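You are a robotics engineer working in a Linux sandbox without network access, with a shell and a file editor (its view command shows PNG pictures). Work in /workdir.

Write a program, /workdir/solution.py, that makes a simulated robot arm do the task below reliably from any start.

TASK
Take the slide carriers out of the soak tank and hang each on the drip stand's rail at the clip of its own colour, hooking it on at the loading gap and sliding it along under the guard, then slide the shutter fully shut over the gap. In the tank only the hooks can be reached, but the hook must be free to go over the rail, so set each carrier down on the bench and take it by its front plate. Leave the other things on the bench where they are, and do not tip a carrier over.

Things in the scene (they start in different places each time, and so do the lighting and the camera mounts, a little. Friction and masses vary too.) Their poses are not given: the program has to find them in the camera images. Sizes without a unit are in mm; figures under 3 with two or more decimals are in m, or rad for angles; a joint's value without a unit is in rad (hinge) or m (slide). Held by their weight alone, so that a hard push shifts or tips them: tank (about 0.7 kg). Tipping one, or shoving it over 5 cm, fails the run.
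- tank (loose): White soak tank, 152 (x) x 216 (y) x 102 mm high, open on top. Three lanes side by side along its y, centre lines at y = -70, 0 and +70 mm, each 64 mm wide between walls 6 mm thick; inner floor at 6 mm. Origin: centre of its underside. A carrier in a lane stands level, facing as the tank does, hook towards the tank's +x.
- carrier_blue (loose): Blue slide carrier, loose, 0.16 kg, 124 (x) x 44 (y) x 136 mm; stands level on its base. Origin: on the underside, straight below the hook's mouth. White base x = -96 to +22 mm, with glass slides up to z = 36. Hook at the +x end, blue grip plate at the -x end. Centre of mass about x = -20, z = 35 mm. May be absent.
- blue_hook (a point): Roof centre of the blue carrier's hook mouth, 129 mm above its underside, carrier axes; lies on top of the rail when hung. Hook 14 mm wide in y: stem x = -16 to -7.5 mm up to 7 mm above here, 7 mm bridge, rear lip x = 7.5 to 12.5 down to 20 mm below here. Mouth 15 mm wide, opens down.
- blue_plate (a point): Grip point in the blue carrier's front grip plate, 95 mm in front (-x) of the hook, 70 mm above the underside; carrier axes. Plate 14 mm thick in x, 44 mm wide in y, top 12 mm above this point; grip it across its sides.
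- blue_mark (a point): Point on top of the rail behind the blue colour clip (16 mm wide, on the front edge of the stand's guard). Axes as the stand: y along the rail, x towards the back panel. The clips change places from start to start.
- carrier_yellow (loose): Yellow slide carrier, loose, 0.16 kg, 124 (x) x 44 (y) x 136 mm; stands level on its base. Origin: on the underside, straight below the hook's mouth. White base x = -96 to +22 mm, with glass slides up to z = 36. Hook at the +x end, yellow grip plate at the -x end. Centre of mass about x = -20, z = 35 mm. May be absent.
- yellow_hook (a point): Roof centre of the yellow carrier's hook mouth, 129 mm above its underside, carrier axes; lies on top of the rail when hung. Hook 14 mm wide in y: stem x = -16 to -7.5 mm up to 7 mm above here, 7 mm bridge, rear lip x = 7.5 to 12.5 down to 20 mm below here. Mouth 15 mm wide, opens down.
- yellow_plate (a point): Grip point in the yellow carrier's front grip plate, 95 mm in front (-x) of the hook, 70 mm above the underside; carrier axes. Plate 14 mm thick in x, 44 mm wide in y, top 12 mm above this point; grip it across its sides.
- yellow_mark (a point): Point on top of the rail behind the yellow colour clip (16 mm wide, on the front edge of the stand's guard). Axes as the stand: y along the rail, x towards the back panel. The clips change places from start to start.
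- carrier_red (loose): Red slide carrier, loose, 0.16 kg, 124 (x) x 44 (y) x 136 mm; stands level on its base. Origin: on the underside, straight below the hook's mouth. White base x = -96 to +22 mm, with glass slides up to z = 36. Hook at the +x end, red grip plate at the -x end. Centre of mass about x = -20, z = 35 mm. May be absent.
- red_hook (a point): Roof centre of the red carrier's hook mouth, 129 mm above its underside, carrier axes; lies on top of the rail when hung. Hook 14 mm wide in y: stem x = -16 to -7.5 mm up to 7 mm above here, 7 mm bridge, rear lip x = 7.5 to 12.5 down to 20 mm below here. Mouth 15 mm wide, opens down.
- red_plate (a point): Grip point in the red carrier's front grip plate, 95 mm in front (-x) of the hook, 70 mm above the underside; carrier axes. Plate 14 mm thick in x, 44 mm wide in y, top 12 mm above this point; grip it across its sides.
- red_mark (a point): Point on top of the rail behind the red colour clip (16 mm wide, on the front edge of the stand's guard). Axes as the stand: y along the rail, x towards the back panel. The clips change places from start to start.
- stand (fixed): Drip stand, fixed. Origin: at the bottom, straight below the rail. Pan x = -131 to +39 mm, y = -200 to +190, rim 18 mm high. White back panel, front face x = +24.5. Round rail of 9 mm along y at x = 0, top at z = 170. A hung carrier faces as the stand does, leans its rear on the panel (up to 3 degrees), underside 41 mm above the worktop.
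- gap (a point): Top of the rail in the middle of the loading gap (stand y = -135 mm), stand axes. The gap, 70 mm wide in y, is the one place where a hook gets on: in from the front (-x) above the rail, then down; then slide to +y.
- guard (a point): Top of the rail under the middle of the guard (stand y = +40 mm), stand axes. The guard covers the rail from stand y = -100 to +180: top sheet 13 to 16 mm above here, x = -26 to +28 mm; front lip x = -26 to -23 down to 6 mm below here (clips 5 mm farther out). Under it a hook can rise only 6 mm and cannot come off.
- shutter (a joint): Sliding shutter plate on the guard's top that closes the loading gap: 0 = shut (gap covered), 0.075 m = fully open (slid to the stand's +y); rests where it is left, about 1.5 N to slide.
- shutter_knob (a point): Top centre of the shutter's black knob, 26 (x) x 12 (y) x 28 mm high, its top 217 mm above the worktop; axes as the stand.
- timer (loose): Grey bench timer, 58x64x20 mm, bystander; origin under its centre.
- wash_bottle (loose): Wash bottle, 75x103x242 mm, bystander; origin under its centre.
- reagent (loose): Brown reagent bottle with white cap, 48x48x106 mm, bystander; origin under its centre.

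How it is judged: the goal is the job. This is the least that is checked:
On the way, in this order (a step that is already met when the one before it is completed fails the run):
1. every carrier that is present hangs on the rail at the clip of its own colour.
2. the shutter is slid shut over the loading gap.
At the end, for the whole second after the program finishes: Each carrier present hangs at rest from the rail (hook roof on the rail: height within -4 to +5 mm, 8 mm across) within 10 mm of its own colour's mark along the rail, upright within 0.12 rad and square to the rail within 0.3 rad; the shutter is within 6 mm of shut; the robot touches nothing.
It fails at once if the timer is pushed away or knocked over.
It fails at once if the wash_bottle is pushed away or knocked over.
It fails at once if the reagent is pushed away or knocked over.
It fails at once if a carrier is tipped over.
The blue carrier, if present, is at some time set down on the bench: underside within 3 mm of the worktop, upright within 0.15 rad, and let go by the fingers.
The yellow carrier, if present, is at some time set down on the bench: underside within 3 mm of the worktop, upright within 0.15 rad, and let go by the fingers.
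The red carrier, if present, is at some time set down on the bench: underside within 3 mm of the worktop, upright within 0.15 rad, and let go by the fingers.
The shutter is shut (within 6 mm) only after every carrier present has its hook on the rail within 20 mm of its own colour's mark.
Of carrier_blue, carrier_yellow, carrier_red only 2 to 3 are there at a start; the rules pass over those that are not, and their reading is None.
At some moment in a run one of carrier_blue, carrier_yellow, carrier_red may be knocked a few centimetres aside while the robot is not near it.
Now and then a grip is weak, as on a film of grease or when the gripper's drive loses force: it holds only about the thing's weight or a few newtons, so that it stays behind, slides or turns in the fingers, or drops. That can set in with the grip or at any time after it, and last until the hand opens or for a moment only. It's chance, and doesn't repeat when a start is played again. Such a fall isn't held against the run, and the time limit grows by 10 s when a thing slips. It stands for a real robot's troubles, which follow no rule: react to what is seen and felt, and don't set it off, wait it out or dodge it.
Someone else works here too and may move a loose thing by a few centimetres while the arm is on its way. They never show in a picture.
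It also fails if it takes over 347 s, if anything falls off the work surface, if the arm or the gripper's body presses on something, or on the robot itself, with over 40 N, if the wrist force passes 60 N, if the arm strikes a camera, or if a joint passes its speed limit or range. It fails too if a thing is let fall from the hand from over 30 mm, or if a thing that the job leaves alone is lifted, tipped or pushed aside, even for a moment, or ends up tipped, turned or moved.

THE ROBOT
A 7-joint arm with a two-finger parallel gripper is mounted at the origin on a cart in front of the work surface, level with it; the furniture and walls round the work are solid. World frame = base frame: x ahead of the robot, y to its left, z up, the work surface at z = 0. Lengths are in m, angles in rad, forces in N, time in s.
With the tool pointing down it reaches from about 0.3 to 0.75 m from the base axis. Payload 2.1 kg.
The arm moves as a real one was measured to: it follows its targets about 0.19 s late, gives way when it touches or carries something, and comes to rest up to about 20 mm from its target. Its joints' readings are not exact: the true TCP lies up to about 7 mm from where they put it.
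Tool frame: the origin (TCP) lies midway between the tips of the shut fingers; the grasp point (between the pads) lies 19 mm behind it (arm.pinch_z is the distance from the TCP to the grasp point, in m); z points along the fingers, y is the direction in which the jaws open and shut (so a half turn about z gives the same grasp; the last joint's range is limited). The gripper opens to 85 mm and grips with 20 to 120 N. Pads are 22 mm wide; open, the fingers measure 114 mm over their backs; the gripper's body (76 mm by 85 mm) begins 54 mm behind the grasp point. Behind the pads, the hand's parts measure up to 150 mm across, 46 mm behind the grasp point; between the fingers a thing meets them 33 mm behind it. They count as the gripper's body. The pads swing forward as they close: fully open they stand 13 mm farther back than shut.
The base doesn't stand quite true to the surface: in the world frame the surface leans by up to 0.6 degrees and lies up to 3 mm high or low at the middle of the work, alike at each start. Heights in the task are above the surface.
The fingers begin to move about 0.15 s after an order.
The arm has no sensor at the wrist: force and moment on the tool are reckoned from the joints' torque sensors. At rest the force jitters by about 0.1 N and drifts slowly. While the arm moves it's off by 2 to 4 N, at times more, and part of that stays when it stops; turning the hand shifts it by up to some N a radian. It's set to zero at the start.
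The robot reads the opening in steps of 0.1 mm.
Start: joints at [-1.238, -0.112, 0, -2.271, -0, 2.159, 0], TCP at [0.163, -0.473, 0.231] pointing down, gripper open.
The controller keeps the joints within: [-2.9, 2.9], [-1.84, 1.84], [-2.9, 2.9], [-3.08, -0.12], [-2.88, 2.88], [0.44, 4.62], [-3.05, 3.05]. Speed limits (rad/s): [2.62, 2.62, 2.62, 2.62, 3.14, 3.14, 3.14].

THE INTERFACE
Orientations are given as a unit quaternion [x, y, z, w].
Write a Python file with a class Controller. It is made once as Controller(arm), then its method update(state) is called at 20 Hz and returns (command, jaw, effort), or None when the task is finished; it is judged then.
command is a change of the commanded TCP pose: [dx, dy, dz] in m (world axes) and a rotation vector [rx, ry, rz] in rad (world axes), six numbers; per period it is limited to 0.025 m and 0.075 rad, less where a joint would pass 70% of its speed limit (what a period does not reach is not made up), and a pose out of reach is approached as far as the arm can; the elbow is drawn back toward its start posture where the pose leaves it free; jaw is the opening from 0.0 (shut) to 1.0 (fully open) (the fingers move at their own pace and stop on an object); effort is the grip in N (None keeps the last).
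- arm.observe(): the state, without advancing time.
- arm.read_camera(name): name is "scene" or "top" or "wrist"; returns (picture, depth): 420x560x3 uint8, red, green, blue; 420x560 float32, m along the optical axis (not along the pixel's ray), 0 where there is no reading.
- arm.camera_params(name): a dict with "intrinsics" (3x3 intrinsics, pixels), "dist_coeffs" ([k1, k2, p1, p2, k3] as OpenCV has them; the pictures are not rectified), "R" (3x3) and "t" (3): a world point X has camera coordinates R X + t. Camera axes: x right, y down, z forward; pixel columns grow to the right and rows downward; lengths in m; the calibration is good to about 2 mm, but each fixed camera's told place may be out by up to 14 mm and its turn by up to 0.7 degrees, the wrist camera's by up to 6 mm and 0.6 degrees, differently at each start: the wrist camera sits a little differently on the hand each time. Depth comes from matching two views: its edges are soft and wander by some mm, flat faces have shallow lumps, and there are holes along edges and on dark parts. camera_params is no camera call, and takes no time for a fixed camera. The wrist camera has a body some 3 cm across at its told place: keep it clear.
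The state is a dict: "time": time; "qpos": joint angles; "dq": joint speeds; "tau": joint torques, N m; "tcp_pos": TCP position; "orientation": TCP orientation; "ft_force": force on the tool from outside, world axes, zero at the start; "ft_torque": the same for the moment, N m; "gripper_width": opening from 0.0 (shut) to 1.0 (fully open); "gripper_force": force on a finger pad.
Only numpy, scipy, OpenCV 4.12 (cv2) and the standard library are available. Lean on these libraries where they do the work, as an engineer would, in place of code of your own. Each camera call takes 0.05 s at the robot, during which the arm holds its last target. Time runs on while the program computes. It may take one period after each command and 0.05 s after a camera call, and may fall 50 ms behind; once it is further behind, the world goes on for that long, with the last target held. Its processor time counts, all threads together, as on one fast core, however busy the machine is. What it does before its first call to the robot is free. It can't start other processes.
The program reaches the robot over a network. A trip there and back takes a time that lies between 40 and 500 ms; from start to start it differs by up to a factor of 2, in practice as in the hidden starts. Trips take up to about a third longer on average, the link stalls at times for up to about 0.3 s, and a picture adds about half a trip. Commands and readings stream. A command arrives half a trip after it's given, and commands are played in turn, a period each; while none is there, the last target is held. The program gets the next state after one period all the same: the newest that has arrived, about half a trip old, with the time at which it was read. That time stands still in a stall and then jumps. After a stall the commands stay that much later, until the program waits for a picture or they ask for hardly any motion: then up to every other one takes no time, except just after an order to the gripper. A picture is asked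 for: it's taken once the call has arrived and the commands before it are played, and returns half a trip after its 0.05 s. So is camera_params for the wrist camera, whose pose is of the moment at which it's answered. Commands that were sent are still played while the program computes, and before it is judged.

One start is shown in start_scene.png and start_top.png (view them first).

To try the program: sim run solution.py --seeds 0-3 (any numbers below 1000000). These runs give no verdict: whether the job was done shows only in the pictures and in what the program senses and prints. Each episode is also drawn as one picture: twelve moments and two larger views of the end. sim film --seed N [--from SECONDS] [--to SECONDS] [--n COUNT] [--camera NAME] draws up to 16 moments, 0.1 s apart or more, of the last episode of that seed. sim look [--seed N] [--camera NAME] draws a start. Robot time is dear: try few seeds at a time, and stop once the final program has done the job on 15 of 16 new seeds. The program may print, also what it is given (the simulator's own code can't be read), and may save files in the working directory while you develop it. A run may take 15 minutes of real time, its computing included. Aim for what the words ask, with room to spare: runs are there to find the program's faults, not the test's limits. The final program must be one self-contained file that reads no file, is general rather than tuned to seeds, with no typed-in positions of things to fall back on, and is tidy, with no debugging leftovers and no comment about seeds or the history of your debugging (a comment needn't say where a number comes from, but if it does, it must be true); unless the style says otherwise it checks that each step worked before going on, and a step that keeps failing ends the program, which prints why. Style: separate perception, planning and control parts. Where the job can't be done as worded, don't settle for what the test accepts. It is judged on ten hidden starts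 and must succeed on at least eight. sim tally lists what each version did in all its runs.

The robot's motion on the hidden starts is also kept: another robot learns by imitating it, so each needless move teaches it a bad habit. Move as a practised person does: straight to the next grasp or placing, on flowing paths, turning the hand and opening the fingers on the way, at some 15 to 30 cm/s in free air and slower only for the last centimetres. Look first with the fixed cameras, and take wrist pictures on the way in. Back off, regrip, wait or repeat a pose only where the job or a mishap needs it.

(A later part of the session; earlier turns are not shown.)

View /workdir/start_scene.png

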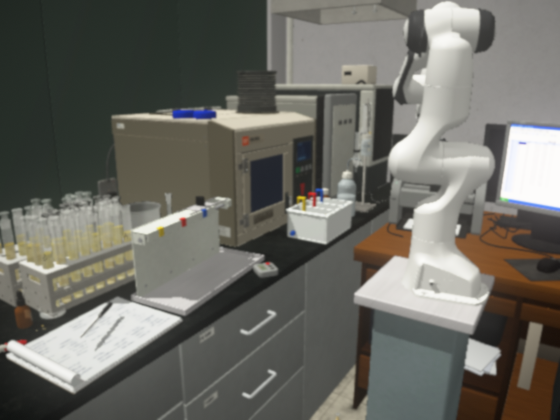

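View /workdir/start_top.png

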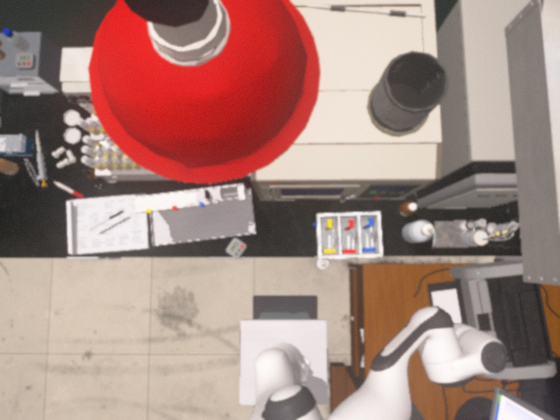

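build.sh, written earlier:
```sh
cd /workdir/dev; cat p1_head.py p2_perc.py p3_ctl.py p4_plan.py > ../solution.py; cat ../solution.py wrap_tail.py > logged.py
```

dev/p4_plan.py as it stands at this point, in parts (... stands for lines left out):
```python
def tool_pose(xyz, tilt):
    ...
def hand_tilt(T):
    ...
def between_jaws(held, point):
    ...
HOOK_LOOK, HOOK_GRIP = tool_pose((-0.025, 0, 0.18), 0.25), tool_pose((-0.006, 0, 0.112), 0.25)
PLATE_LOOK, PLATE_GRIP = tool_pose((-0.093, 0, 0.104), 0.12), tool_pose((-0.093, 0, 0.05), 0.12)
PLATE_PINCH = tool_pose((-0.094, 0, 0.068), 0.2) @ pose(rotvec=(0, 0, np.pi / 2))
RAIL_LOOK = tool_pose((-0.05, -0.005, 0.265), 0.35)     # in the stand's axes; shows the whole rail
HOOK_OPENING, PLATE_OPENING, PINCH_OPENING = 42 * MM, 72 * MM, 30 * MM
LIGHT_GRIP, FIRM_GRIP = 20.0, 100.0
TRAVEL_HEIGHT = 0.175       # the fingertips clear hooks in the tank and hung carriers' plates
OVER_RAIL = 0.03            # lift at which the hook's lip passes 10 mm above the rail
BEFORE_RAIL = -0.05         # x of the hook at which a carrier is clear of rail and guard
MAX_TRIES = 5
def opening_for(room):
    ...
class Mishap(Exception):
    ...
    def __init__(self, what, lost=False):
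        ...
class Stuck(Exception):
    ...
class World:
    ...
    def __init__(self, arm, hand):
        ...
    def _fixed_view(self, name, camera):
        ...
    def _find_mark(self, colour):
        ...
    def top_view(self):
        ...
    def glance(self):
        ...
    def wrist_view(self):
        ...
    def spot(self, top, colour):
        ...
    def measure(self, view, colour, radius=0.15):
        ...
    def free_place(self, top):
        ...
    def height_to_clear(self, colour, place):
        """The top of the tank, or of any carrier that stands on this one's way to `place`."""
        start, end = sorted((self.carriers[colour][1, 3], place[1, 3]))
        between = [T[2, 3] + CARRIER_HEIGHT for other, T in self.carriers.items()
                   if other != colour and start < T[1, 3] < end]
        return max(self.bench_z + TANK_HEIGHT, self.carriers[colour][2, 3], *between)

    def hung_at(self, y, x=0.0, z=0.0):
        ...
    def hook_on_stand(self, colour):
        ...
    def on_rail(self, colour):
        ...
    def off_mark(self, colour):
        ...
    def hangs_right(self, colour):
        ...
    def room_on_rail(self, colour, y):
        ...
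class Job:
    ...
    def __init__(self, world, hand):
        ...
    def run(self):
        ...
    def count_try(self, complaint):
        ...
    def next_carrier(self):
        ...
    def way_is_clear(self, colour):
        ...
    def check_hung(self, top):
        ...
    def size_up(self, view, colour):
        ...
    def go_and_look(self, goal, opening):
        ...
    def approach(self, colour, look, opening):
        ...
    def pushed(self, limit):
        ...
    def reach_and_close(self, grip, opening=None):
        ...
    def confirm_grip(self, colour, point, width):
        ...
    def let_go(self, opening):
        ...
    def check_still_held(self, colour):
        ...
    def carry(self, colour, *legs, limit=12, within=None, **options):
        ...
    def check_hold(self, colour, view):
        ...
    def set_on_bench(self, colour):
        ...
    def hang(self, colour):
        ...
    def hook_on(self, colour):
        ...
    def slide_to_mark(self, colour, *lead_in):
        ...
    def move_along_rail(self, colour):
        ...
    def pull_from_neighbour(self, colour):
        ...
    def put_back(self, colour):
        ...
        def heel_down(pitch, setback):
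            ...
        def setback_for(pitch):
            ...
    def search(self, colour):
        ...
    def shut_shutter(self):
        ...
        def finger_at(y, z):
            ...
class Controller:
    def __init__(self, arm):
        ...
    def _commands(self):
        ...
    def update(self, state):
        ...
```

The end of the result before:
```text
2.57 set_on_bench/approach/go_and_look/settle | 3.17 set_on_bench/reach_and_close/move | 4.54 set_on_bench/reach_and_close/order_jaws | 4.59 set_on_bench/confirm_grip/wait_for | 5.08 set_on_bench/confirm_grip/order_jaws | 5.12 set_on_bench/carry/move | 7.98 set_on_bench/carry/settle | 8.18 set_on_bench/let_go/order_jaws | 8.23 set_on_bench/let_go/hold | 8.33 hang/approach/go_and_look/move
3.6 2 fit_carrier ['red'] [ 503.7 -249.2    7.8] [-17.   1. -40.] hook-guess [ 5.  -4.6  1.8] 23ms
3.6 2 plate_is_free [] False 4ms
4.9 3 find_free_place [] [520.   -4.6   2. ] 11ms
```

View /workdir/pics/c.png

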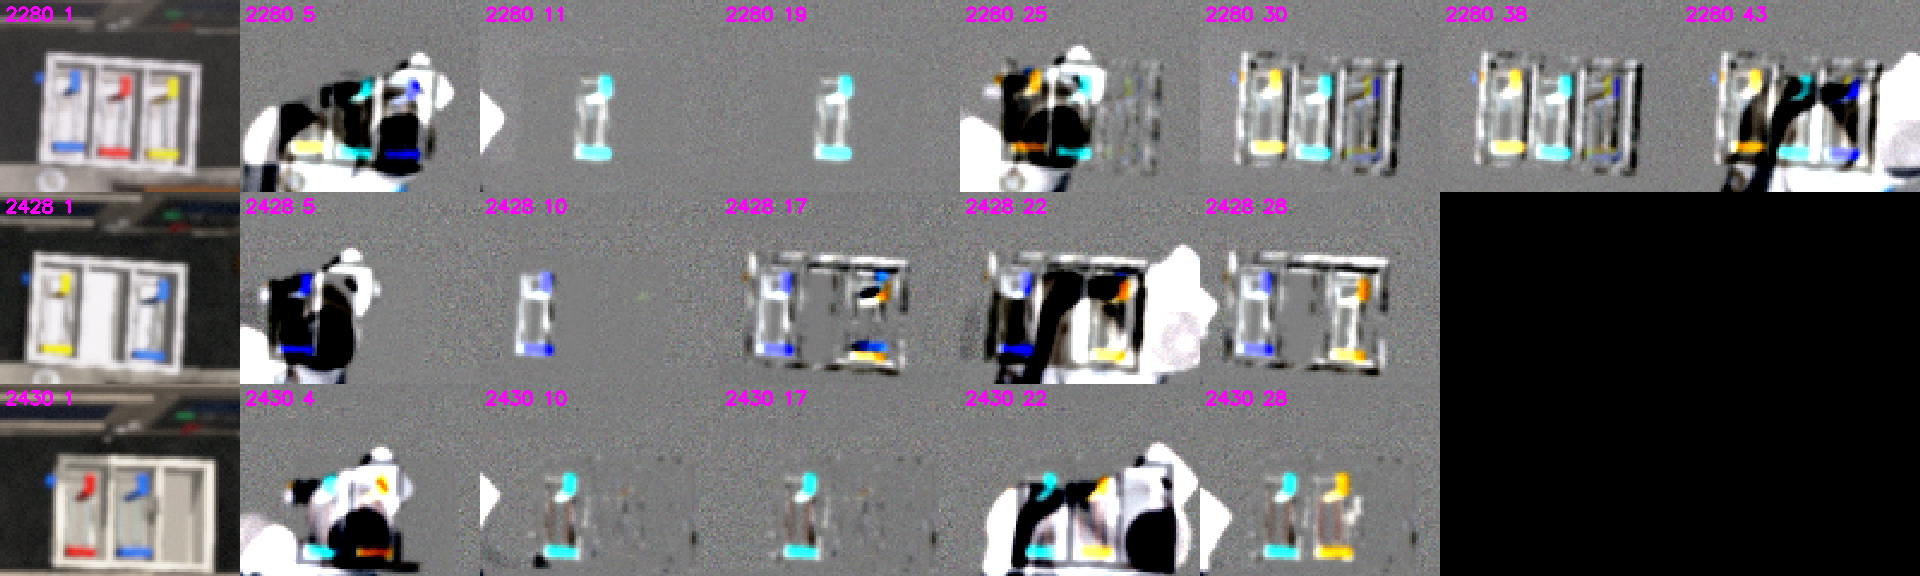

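```bash
cd /workdir/dev; python3 an.py 2280 21 29; cat an.py | head -70; cd ..; sim film --seed 6 --from 22.5 --to 27 --n 12 --camera wrist
```

View /workdir/pics/a.png

```text
22.45 set_on_bench/approach/go_and_look/settle | 22.96 set_on_bench/reach_and_close/move | 24.29 set_on_bench/reach_and_close/order_jaws | 24.35 set_on_bench/confirm_grip/wait_for | 24.83 set_on_bench/confirm_grip/order_jaws | 24.88 set_on_bench/carry/move | 27.38 set_on_bench/carry/settle | 27.58 set_on_bench/let_go/order_jaws | 27.63 set_on_bench/let_go/hold | 27.73 hang/approach/go_and_look/move | 28.48 hang/approach/go_and_look/settle | 28.93 hang/reach_and_close/move
23.4 10 fit_carrier ['blue'] [ 514.  -166.1    8.3] [ 14.  -6. -69.] hook-guess [2.6 8.9 2.3] 24ms
23.4 10 plate_is_free [] False 4ms
24.6 11 spot_hung_plate ['red'] 141.2769981268725 4ms
24.6 11 find_free_place [] [544.   55.4   2. ] 16ms
import sys,pickle,glob
sys.path.insert(0,'..')
from solution import *
from util import plot
src=open('t1.py').read();exec(src[src.index('def draw'):])
np.set_printoptions(precision=1,suppress=True,linewidth=200)
def sh(T): return None if T is None else '%s %s'%((T[:3,3]*1e3).round(1),(Rotation.from_matrix(T[:3,:3]).as_rotvec()*1e3).round())
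def load(k): 
    return rd(sorted(glob.glob('../data/r_*%s*.pkl'%k))[-1])
def rd(fn):
    f=open(fn,'rb');x=pickle.load(f)
    if isinstance(x,dict): return x
    L={k:[] for k in('states','pics','fits','cams')}
    try:
        while True: L[x[0]].append(x[1]);x=pickle.load(f)
    except Exception: pass
    L.update({'cam_'+n:p for n,p in L['cams']});return L
def view(L,i,P):
    n,im,dep,st=L['pics'][i];return View(Camera(L['cam_'+n]),im,dep,P,st['tcp_pos'])
if __name__=='__main__':
    L=load(sys.argv[1] if len(sys.argv)>1 else '');S=L['states']
    t0,t1=(float(sys.argv[2]),float(sys.argv[3])) if len(sys.argv)>3 else (0,999)
    last=None;o=[]
    for s in S:
        if s[6]!=last and t0<=s[0]['time']<=t1: o.append('%.2f %s'%(s[0]['time'],s[6]))
        last=s[6]
    print(' | '.join(o))
    S=[s for s in S if t0<=s[0]['time']<=t1];t=[s[0]['time'] for s in S]
    ims={};stand=None
    for f in L['fits']:
        n,im,dep,st=L['pics'][f['pic']];r=f['r']
        if not t0<=st['time']<=t1: continue
        d=sh(r) if isinstance(r,np.ndarray) and r.shape==(4,4) else r if r is None or isinstance(r,(bool,np.bool_)) else np.array(r)*1e3
        if f['name']=='fit_stand' and r is not None: stand=inverse(f['pose'])@r,f['pic']
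        if f['name'].endswith('carrier') and r is not None:
            d+=' hook-guess %s'%((to_world(r,HOOK)-to_world(f['args'][2],HOOK))*1e3)
            if stand and stand[1]==f['pic']: C=inverse(f['pose']@stand[0])@r;d+=' hook@stand %s %s'%(to_world(C,HOOK)*1e3,Rotation.from_matrix(C[:3,:3]).as_rotvec()*1e3)
        print('%.1f'%st['time'],f['pic'],f['name'],[a for a in f['args'] if isinstance(a,str)],d,'%.0fms'%(f['dt']*1e3))
        if n=='wrist':
            I=ims.setdefault(f['pic'],im[...,::-1].copy());cv2.putText(I,'%d %.1f'%(f['pic'],st['time']),(5,20),0,.6,(255,0,255),2)
            if isinstance(r,np.ndarray) and r.shape==(4,4): draw(view(L,f['pic'],f['pose']),r,PAN if f['name']=='fit_stand' else CARRIER,I,1)
    for i,p in enumerate(L['pics']):
        if p[0]=='wrist' and i not in ims and i>0 and t0<=p[3]['time']<=t1: ims[i]=p[1][...,::-1]
    I=[ims[k] for k in sorted(ims)][:16]
    if I:
        I+=[I[0]*0]*(-len(I)%4);cv2.imwrite('../pics/b.png',np.vstack([np.hstack(I[i:i+4]) for i in range(0,len(I),4)]))
    P=np.array([s[0]['tcp_pos'] for s in S])*1e3
    E=np.array([step_between(Hand._read(s[0]),s[1]) for s in S])*1e3
    plot([('pos',t,P),('err',t,E[:,:3].clip(-12,12)),('roterr',t,E[:,3:].clip(-40,40)),('bias',t,[s[3][:3]*1e3 for s in S]),('F',t,[s[0]['ft_force'] for s in S]),('T',t,[s[0]['ft_torque'] for s in S]),('width,force',t,[(s[0]['gripper_width']*85,s[0]['gripper_force']) for s in S])],'../pics/a.png',w=1900)
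picture: /workdir/pics/part_4_6.png
```

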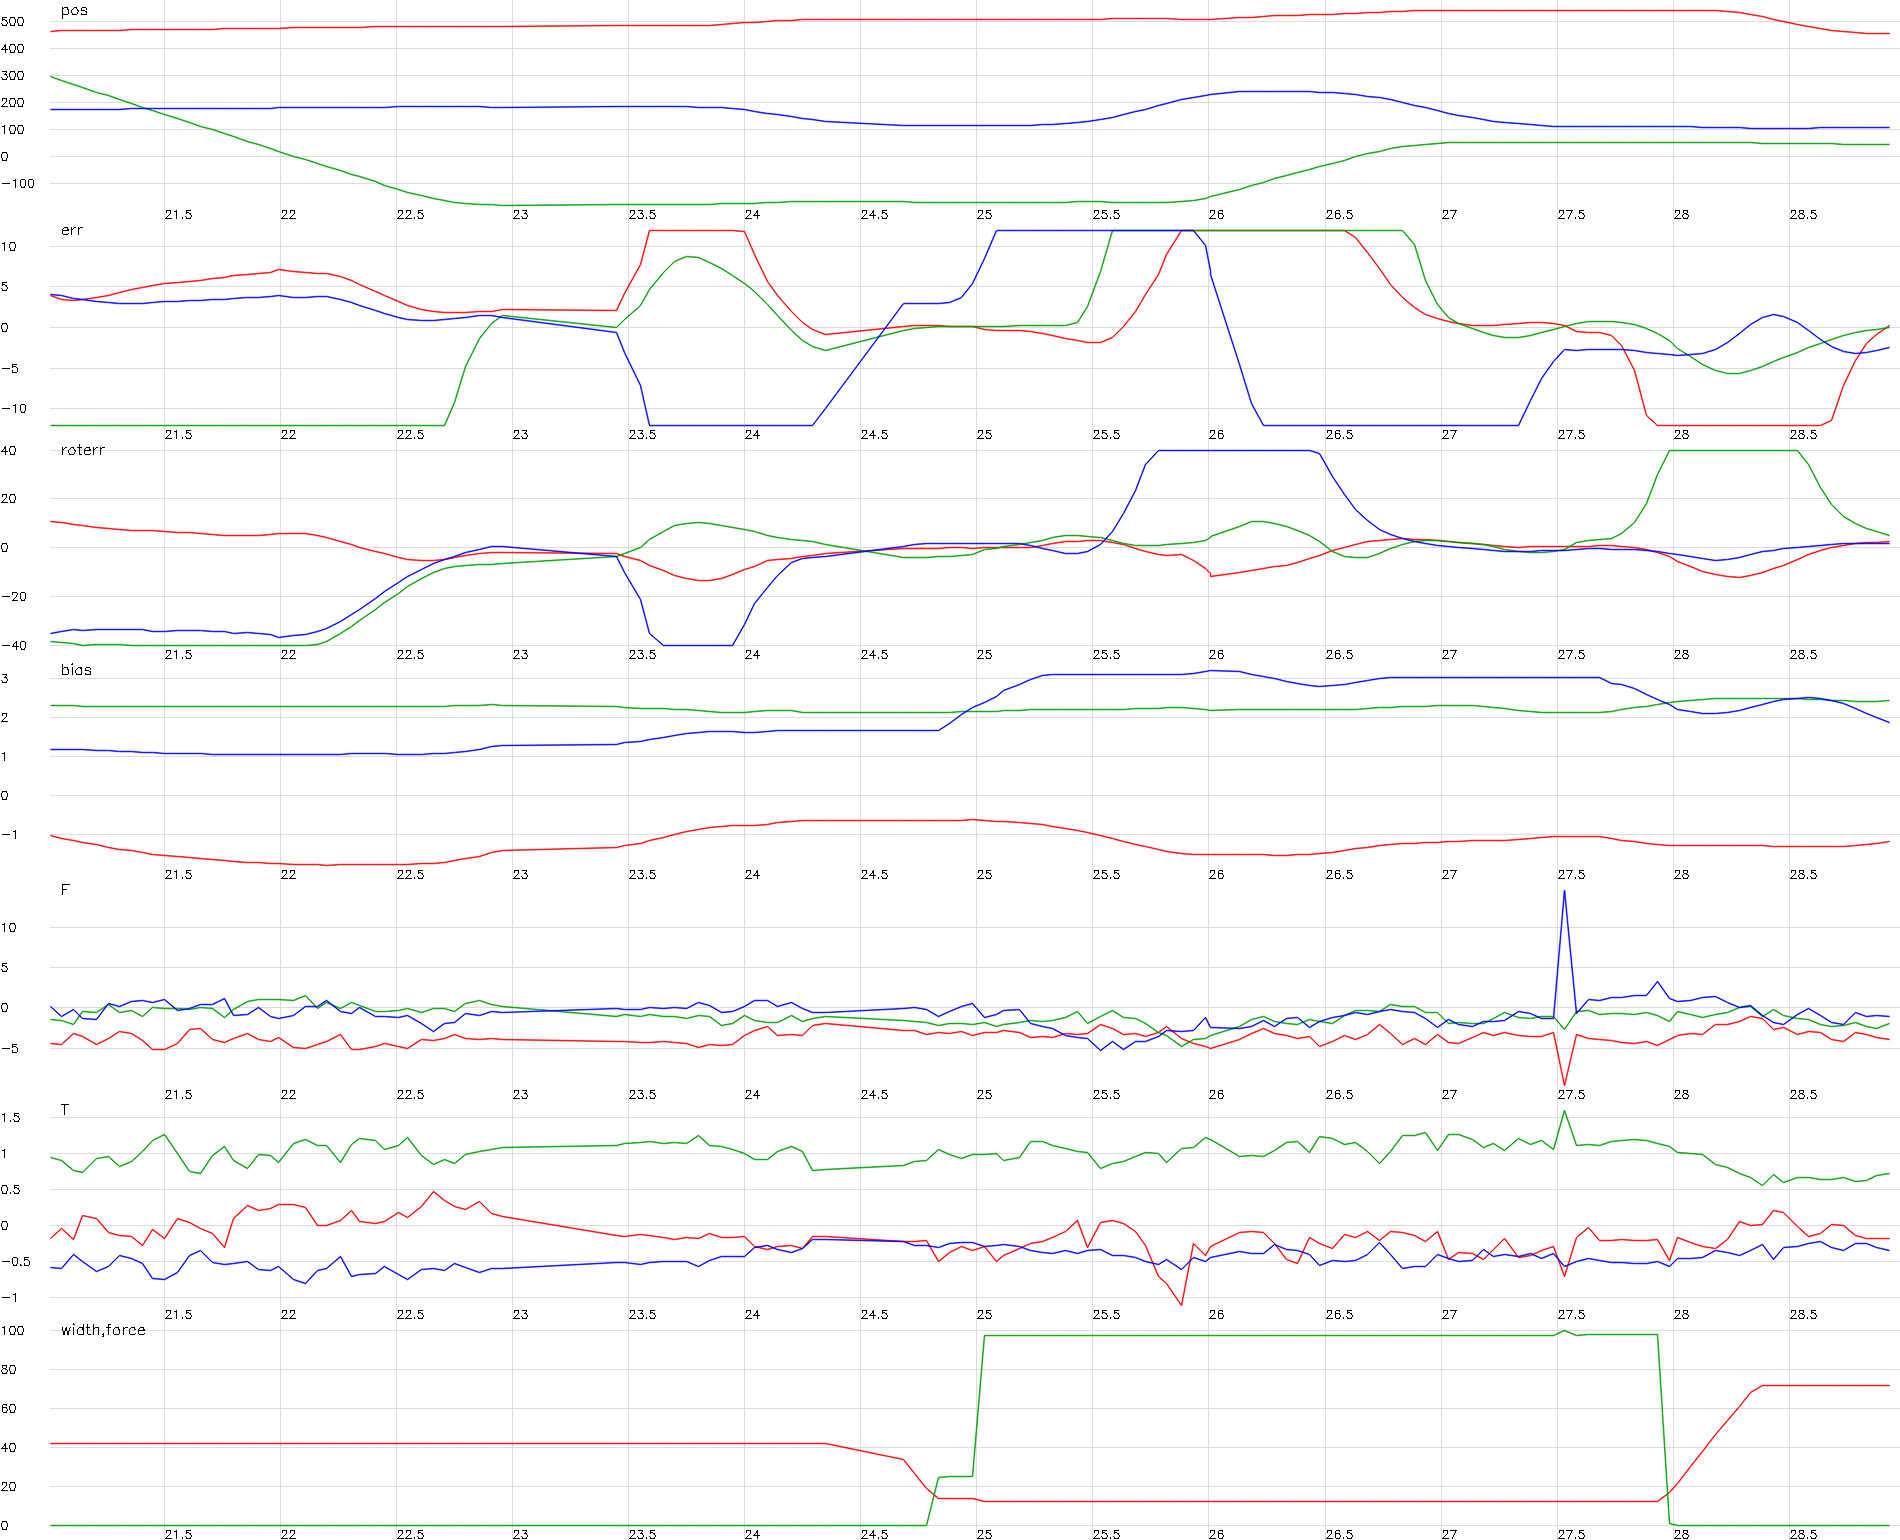

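```bash
cd /workdir/dev; python3 - <<'E'
s=open('p4_plan.py').read()
s=s.replace('''        """The top of the tank, or of any carrier that stands on this one's way to `place`."""''','''        """Well above the tank's walls, or the top of any carrier on this one's way to `place`."""''')
s=s.replace("return max(self.bench_z + TANK_HEIGHT, self.carriers[colour][2, 3], *between)","return max(self.bench_z + TANK_HEIGHT + 0.014, self.carriers[colour][2, 3], *between)")
open('p4_plan.py','w').write(s)
E
cat > fault_tail.py <<'E'

_Logged=Controller
class Controller(_Logged):
    """FAULTS: list of (kind, step, nth entry, delay s, parameter)"""
    def __init__(s,arm):
        _Logged.__init__(s,arm);s.last=None;s.cnt=Counter();s.k=0;s.on=None;s.done=set()
    def update(s,st):
        if s.on and s.on[0]=='drop':
            st=dict(st);s.on[1]+=1
            if s.on[1]>5: st['gripper_width']=max(0,s.w0/.085-.1*(s.on[1]-5))
        r=_Logged.update(s,st)
        if r is None: return r
        name=_LOG['states'][-1][6]
        if name!=s.last: s.cnt[name]+=1;s.k=0
        s.last=name;s.k+=1
        for i,(kind,step,n,delay,par) in enumerate(FAULTS):
            if i not in s.done and name==step and s.cnt[name]==n and s.k*.05>=delay:
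                s.done.add(i);print('FAULT',kind,'%.1f'%st['time']);s.w0=st['gripper_width']*.085
                if kind=='mark':
                    g=s.c.commands.gi_yieldfrom;job=g.gi_frame.f_locals['self'];c=g.gi_frame.f_locals['colour'];job.world.marks[c]+=par
                else: s.on=[kind,0,par]
        if s.on:
            if r[1]>0: s.on=None
            elif s.on[0]=='drop':
                if s.on[1]>14: s.on=None
                else: r=(r[0],(s.w0+.012)/.085,r[2])
            else:
                s.on[1]+=1
                if s.on[1]*.05>s.on[2][1]: s.on=None
                else: r=(r[0],(s.w0+s.on[2][0])/.085,r[2])
        return r
E
cat > fault.sh <<'E'
# usage: fault.sh name seed "faults"
cd /workdir; (cat dev/logged.py; echo "FAULTS=$3"; cat dev/fault_tail.py) > dev/f_$1.py; sim run dev/f_$1.py --seeds $2 > /tmp/f_$1.txt 2>&1
E
sh build.sh
sh fault.sh a 11 "[('drop','set_on_bench/carry/move',1,1.3,0)]" &
sh fault.sh b 12 "[('loose','hang/carry/move',1,0.9,(.0012,99))]" &
sh fault.sh c 10 "[('mark','hang/hook_on/carry/move',2,0.1,.042)]" &
wait; cat /tmp/f_[abc].txt
```

```text
seed 11: ran (9.07 s, 0.18 s of it while the program computed)
  peaks (forces smoothed over 0.04 s; joint_speed as a share of its limit): {'wrist_N': 3.05, 'joint_speed': 0.3}
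  printed:
    log /workdir/data/r_081728_2669.pkl
    FAULT drop 5.9
    6.2 s, red: slipped out of the fingers
    Stopped: red has fallen over
seed 11 drawn, picture: /workdir/pics/film_34_11.png
1 run
seed 12: ran (47.78 s, 0.52 s of it while the program computed)
  peaks (forces smoothed over 0.04 s; joint_speed as a share of its limit): {'wrist_N': 5.5, 'joint_speed': 0.71}; upsets: ['carrier_blue knocked at 15.7 s']
  printed:
    log /workdir/data/r_081728_2668.pkl
    FAULT loose 11.6
    20.0 s, yellow: swung in the fingers or didn't go on the rail, and was put back
    21.6 s, yellow: isn't where it was
    27.6 s, yellow: can't be found
    34.0 s, yellow: can't be found
    40.1 s, yellow: can't be found
    46.2 s, yellow: can't be found
    Stopped: the steps for yellow keep failing
seed 12 drawn, picture: /workdir/pics/film_33_12.png
1 run
seed 10: ran (54.09 s, 0.68 s of it while the program computed)
  peaks (forces smoothed over 0.04 s; joint_speed as a share of its limit): {'wrist_N': 6.35, 'joint_speed': 0.39}; upsets: ['carrier_blue knocked at 19.6 s']
  printed:
    log /workdir/data/r_081728_2672.pkl
    FAULT mark 32.0
    38.2 s, yellow: isn't at its clip
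seed 10 drawn, picture: /workdir/pics/film_35_10.png
1 run
```

```bash
cd /workdir; sim film --seed 11 --from 5.6 --to 9 --n 8 --camera wrist;  sim film --seed 12 --from 11.5 --to 22 --n 16 --camera wrist; cd dev; python3 an.py 2668 10 28
```

View /workdir/pics/film_33_12.png

View /workdir/pics/film_34_11.png

```text
picture: /workdir/pics/part_5_11.png
picture: /workdir/pics/part_6_12.png
10.42 hang/confirm_grip/order_jaws | 10.47 hang/carry/move | 12.16 hang/carry/settle | 12.46 hang/put_back/carry/move | 14.28 hang/put_back/carry/settle | 14.63 hang/put_back/move | 19.21 hang/put_back/settle | 19.45 hang/put_back/give_way/move | 19.55 hang/put_back/give_way/hold | 19.85 hang/put_back/let_go/order_jaws | 19.90 hang/put_back/let_go/hold | 20.00 hang/approach/go_and_look/move | 20.81 hang/approach/go_and_look/settle | 21.40 search/go_and_look/move | 22.62 search/go_and_look/settle | 22.98 search/move | 24.22 search/settle | 24.51 search/go_and_look/move | 25.78 search/go_and_look/settle | 26.08 search/move | 27.33 search/settle | 27.62 search/go_and_look/move
11.2 6 fit_held_carrier ['yellow'] [561.9  41.   28.6] [ -5.  -1. 119.] hook-guess [-0.2  0.6  0.3] 24ms
12.7 7 fit_stand [] [568.8 320.6   1. ] [  0.  -0. 292.] 12ms
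12.7 7 fit_held_carrier ['yellow'] [493.  154.7  21. ] [-121.  765.  271.] hook-guess [ 16.    3.9 -88.2] hook@stand [ -30.4 -136.6  112.4] [ -7.2 772.3  -8.6] 28ms
14.9 8 fit_held_carrier ['yellow'] [447.2 113.7  26. ] [-281. 1664.  278.] hook-guess [ -35.7  112.3 -178.9] 60ms
21.6 9 fit_stand [] [568.  323.1   0.7] [  0.  -0. 296.] 12ms
21.6 9 fit_carrier ['yellow'] None 24ms
23.2 10 fit_stand [] [573.3 315.1  -0.6] [  0.  -0. 283.] 19ms
23.2 10 fit_carrier ['yellow'] None 24ms
26.3 12 fit_stand [] [572.9 306.1   2.3] [  0.  -0. 295.] 23ms
26.3 12 fit_carrier ['yellow'] None 24ms
```

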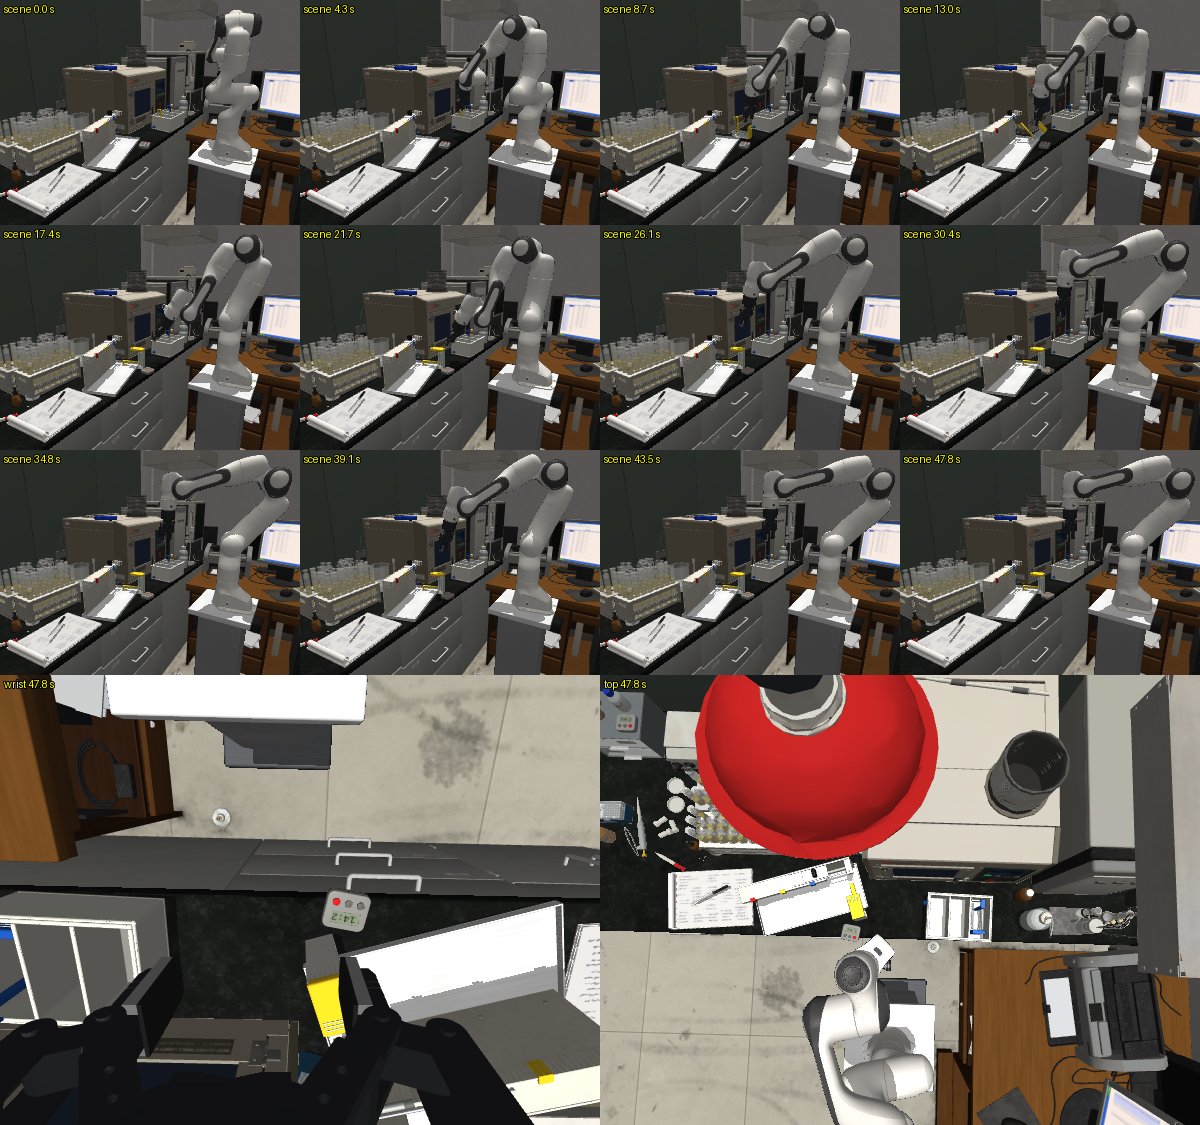

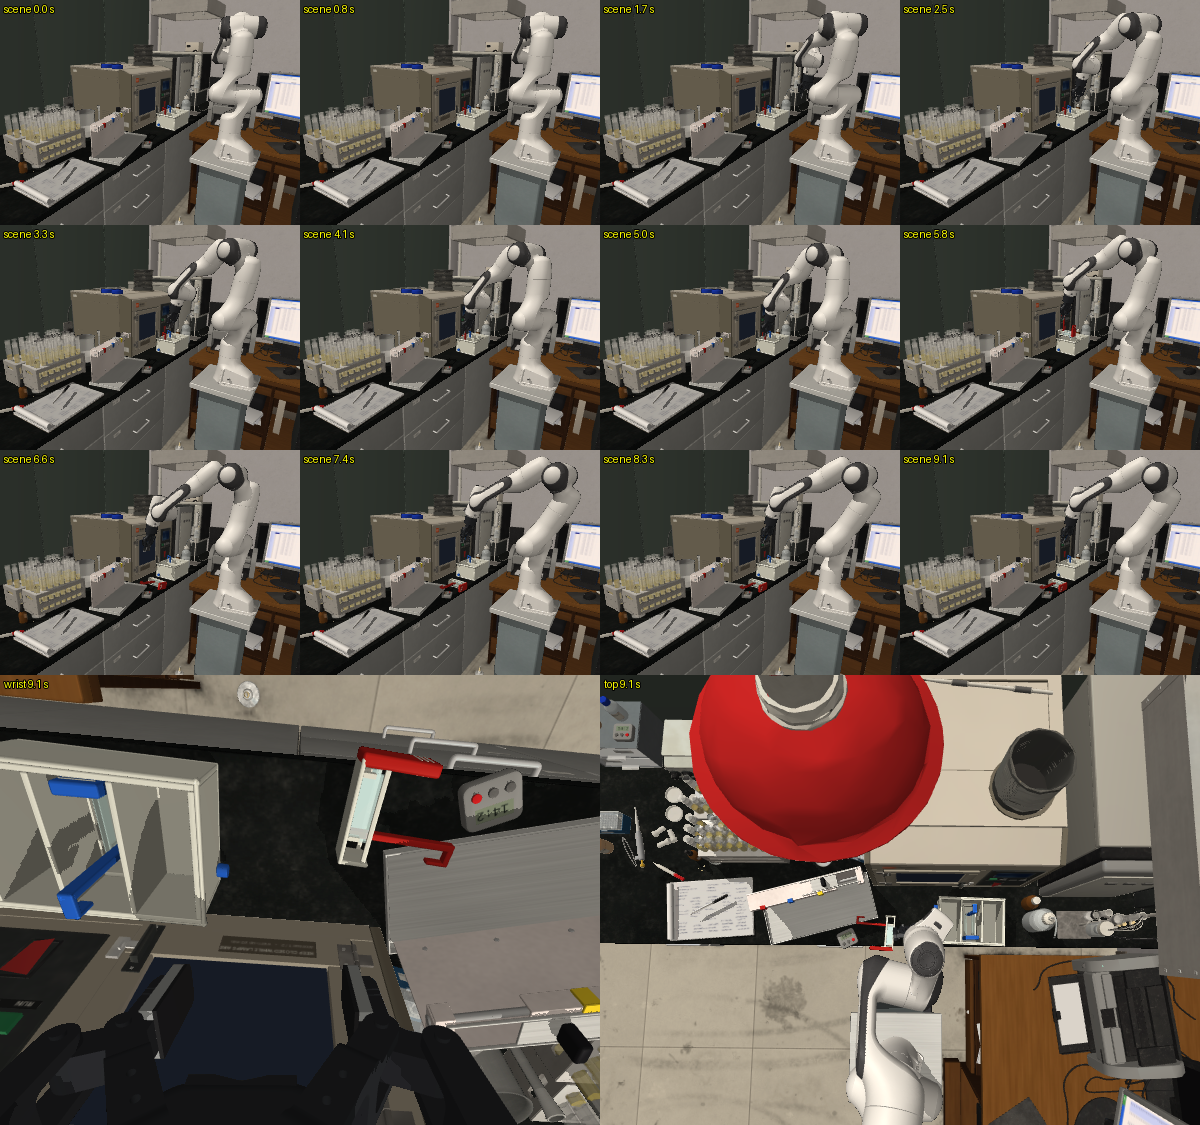

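View /workdir/pics/part_6_12.png

```bash
cd /workdir; sim film --seed 12 --from 11.6 --to 16 --n 12 --camera scene; cd dev; python3 an.py 2668 10 21 >/dev/null
```

View /workdir/pics/a.png

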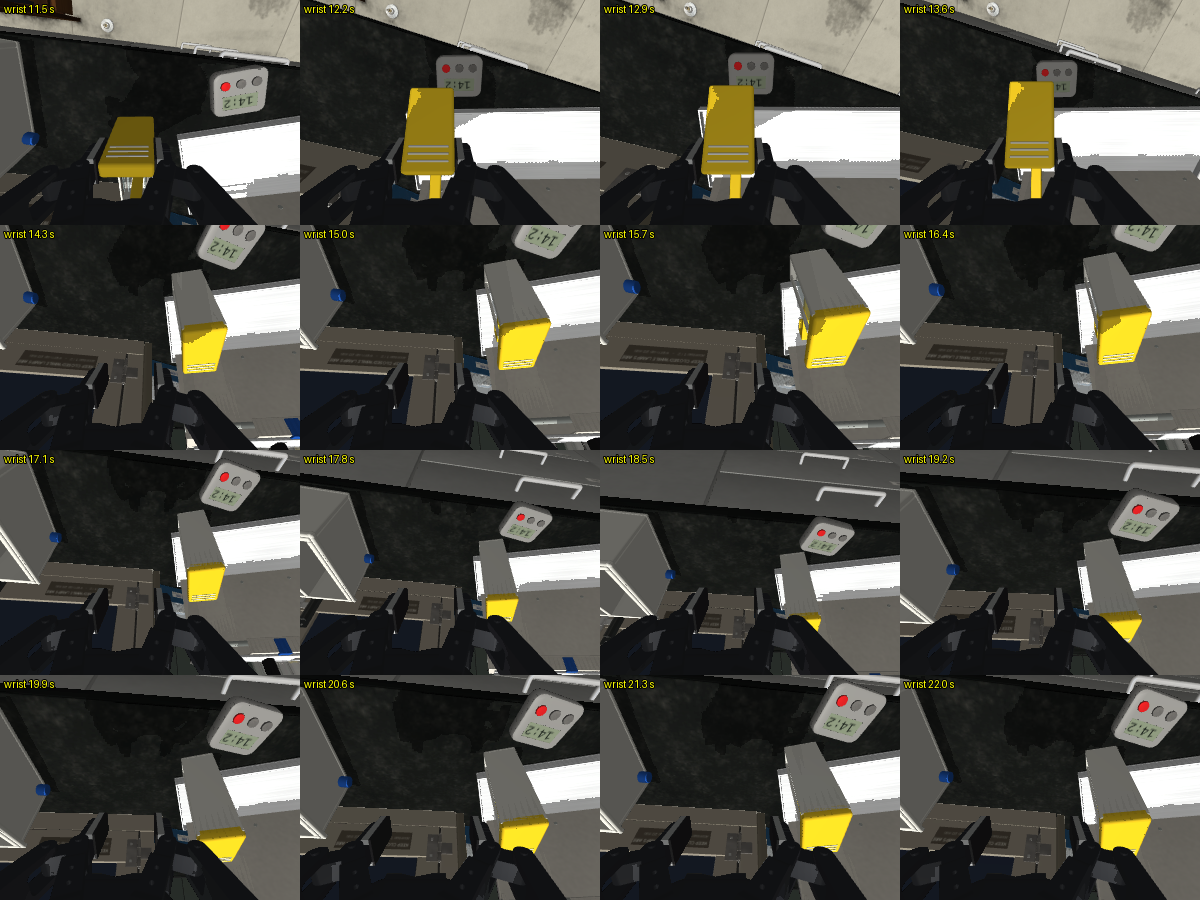

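```text
picture: /workdir/pics/part_7_12.png
```

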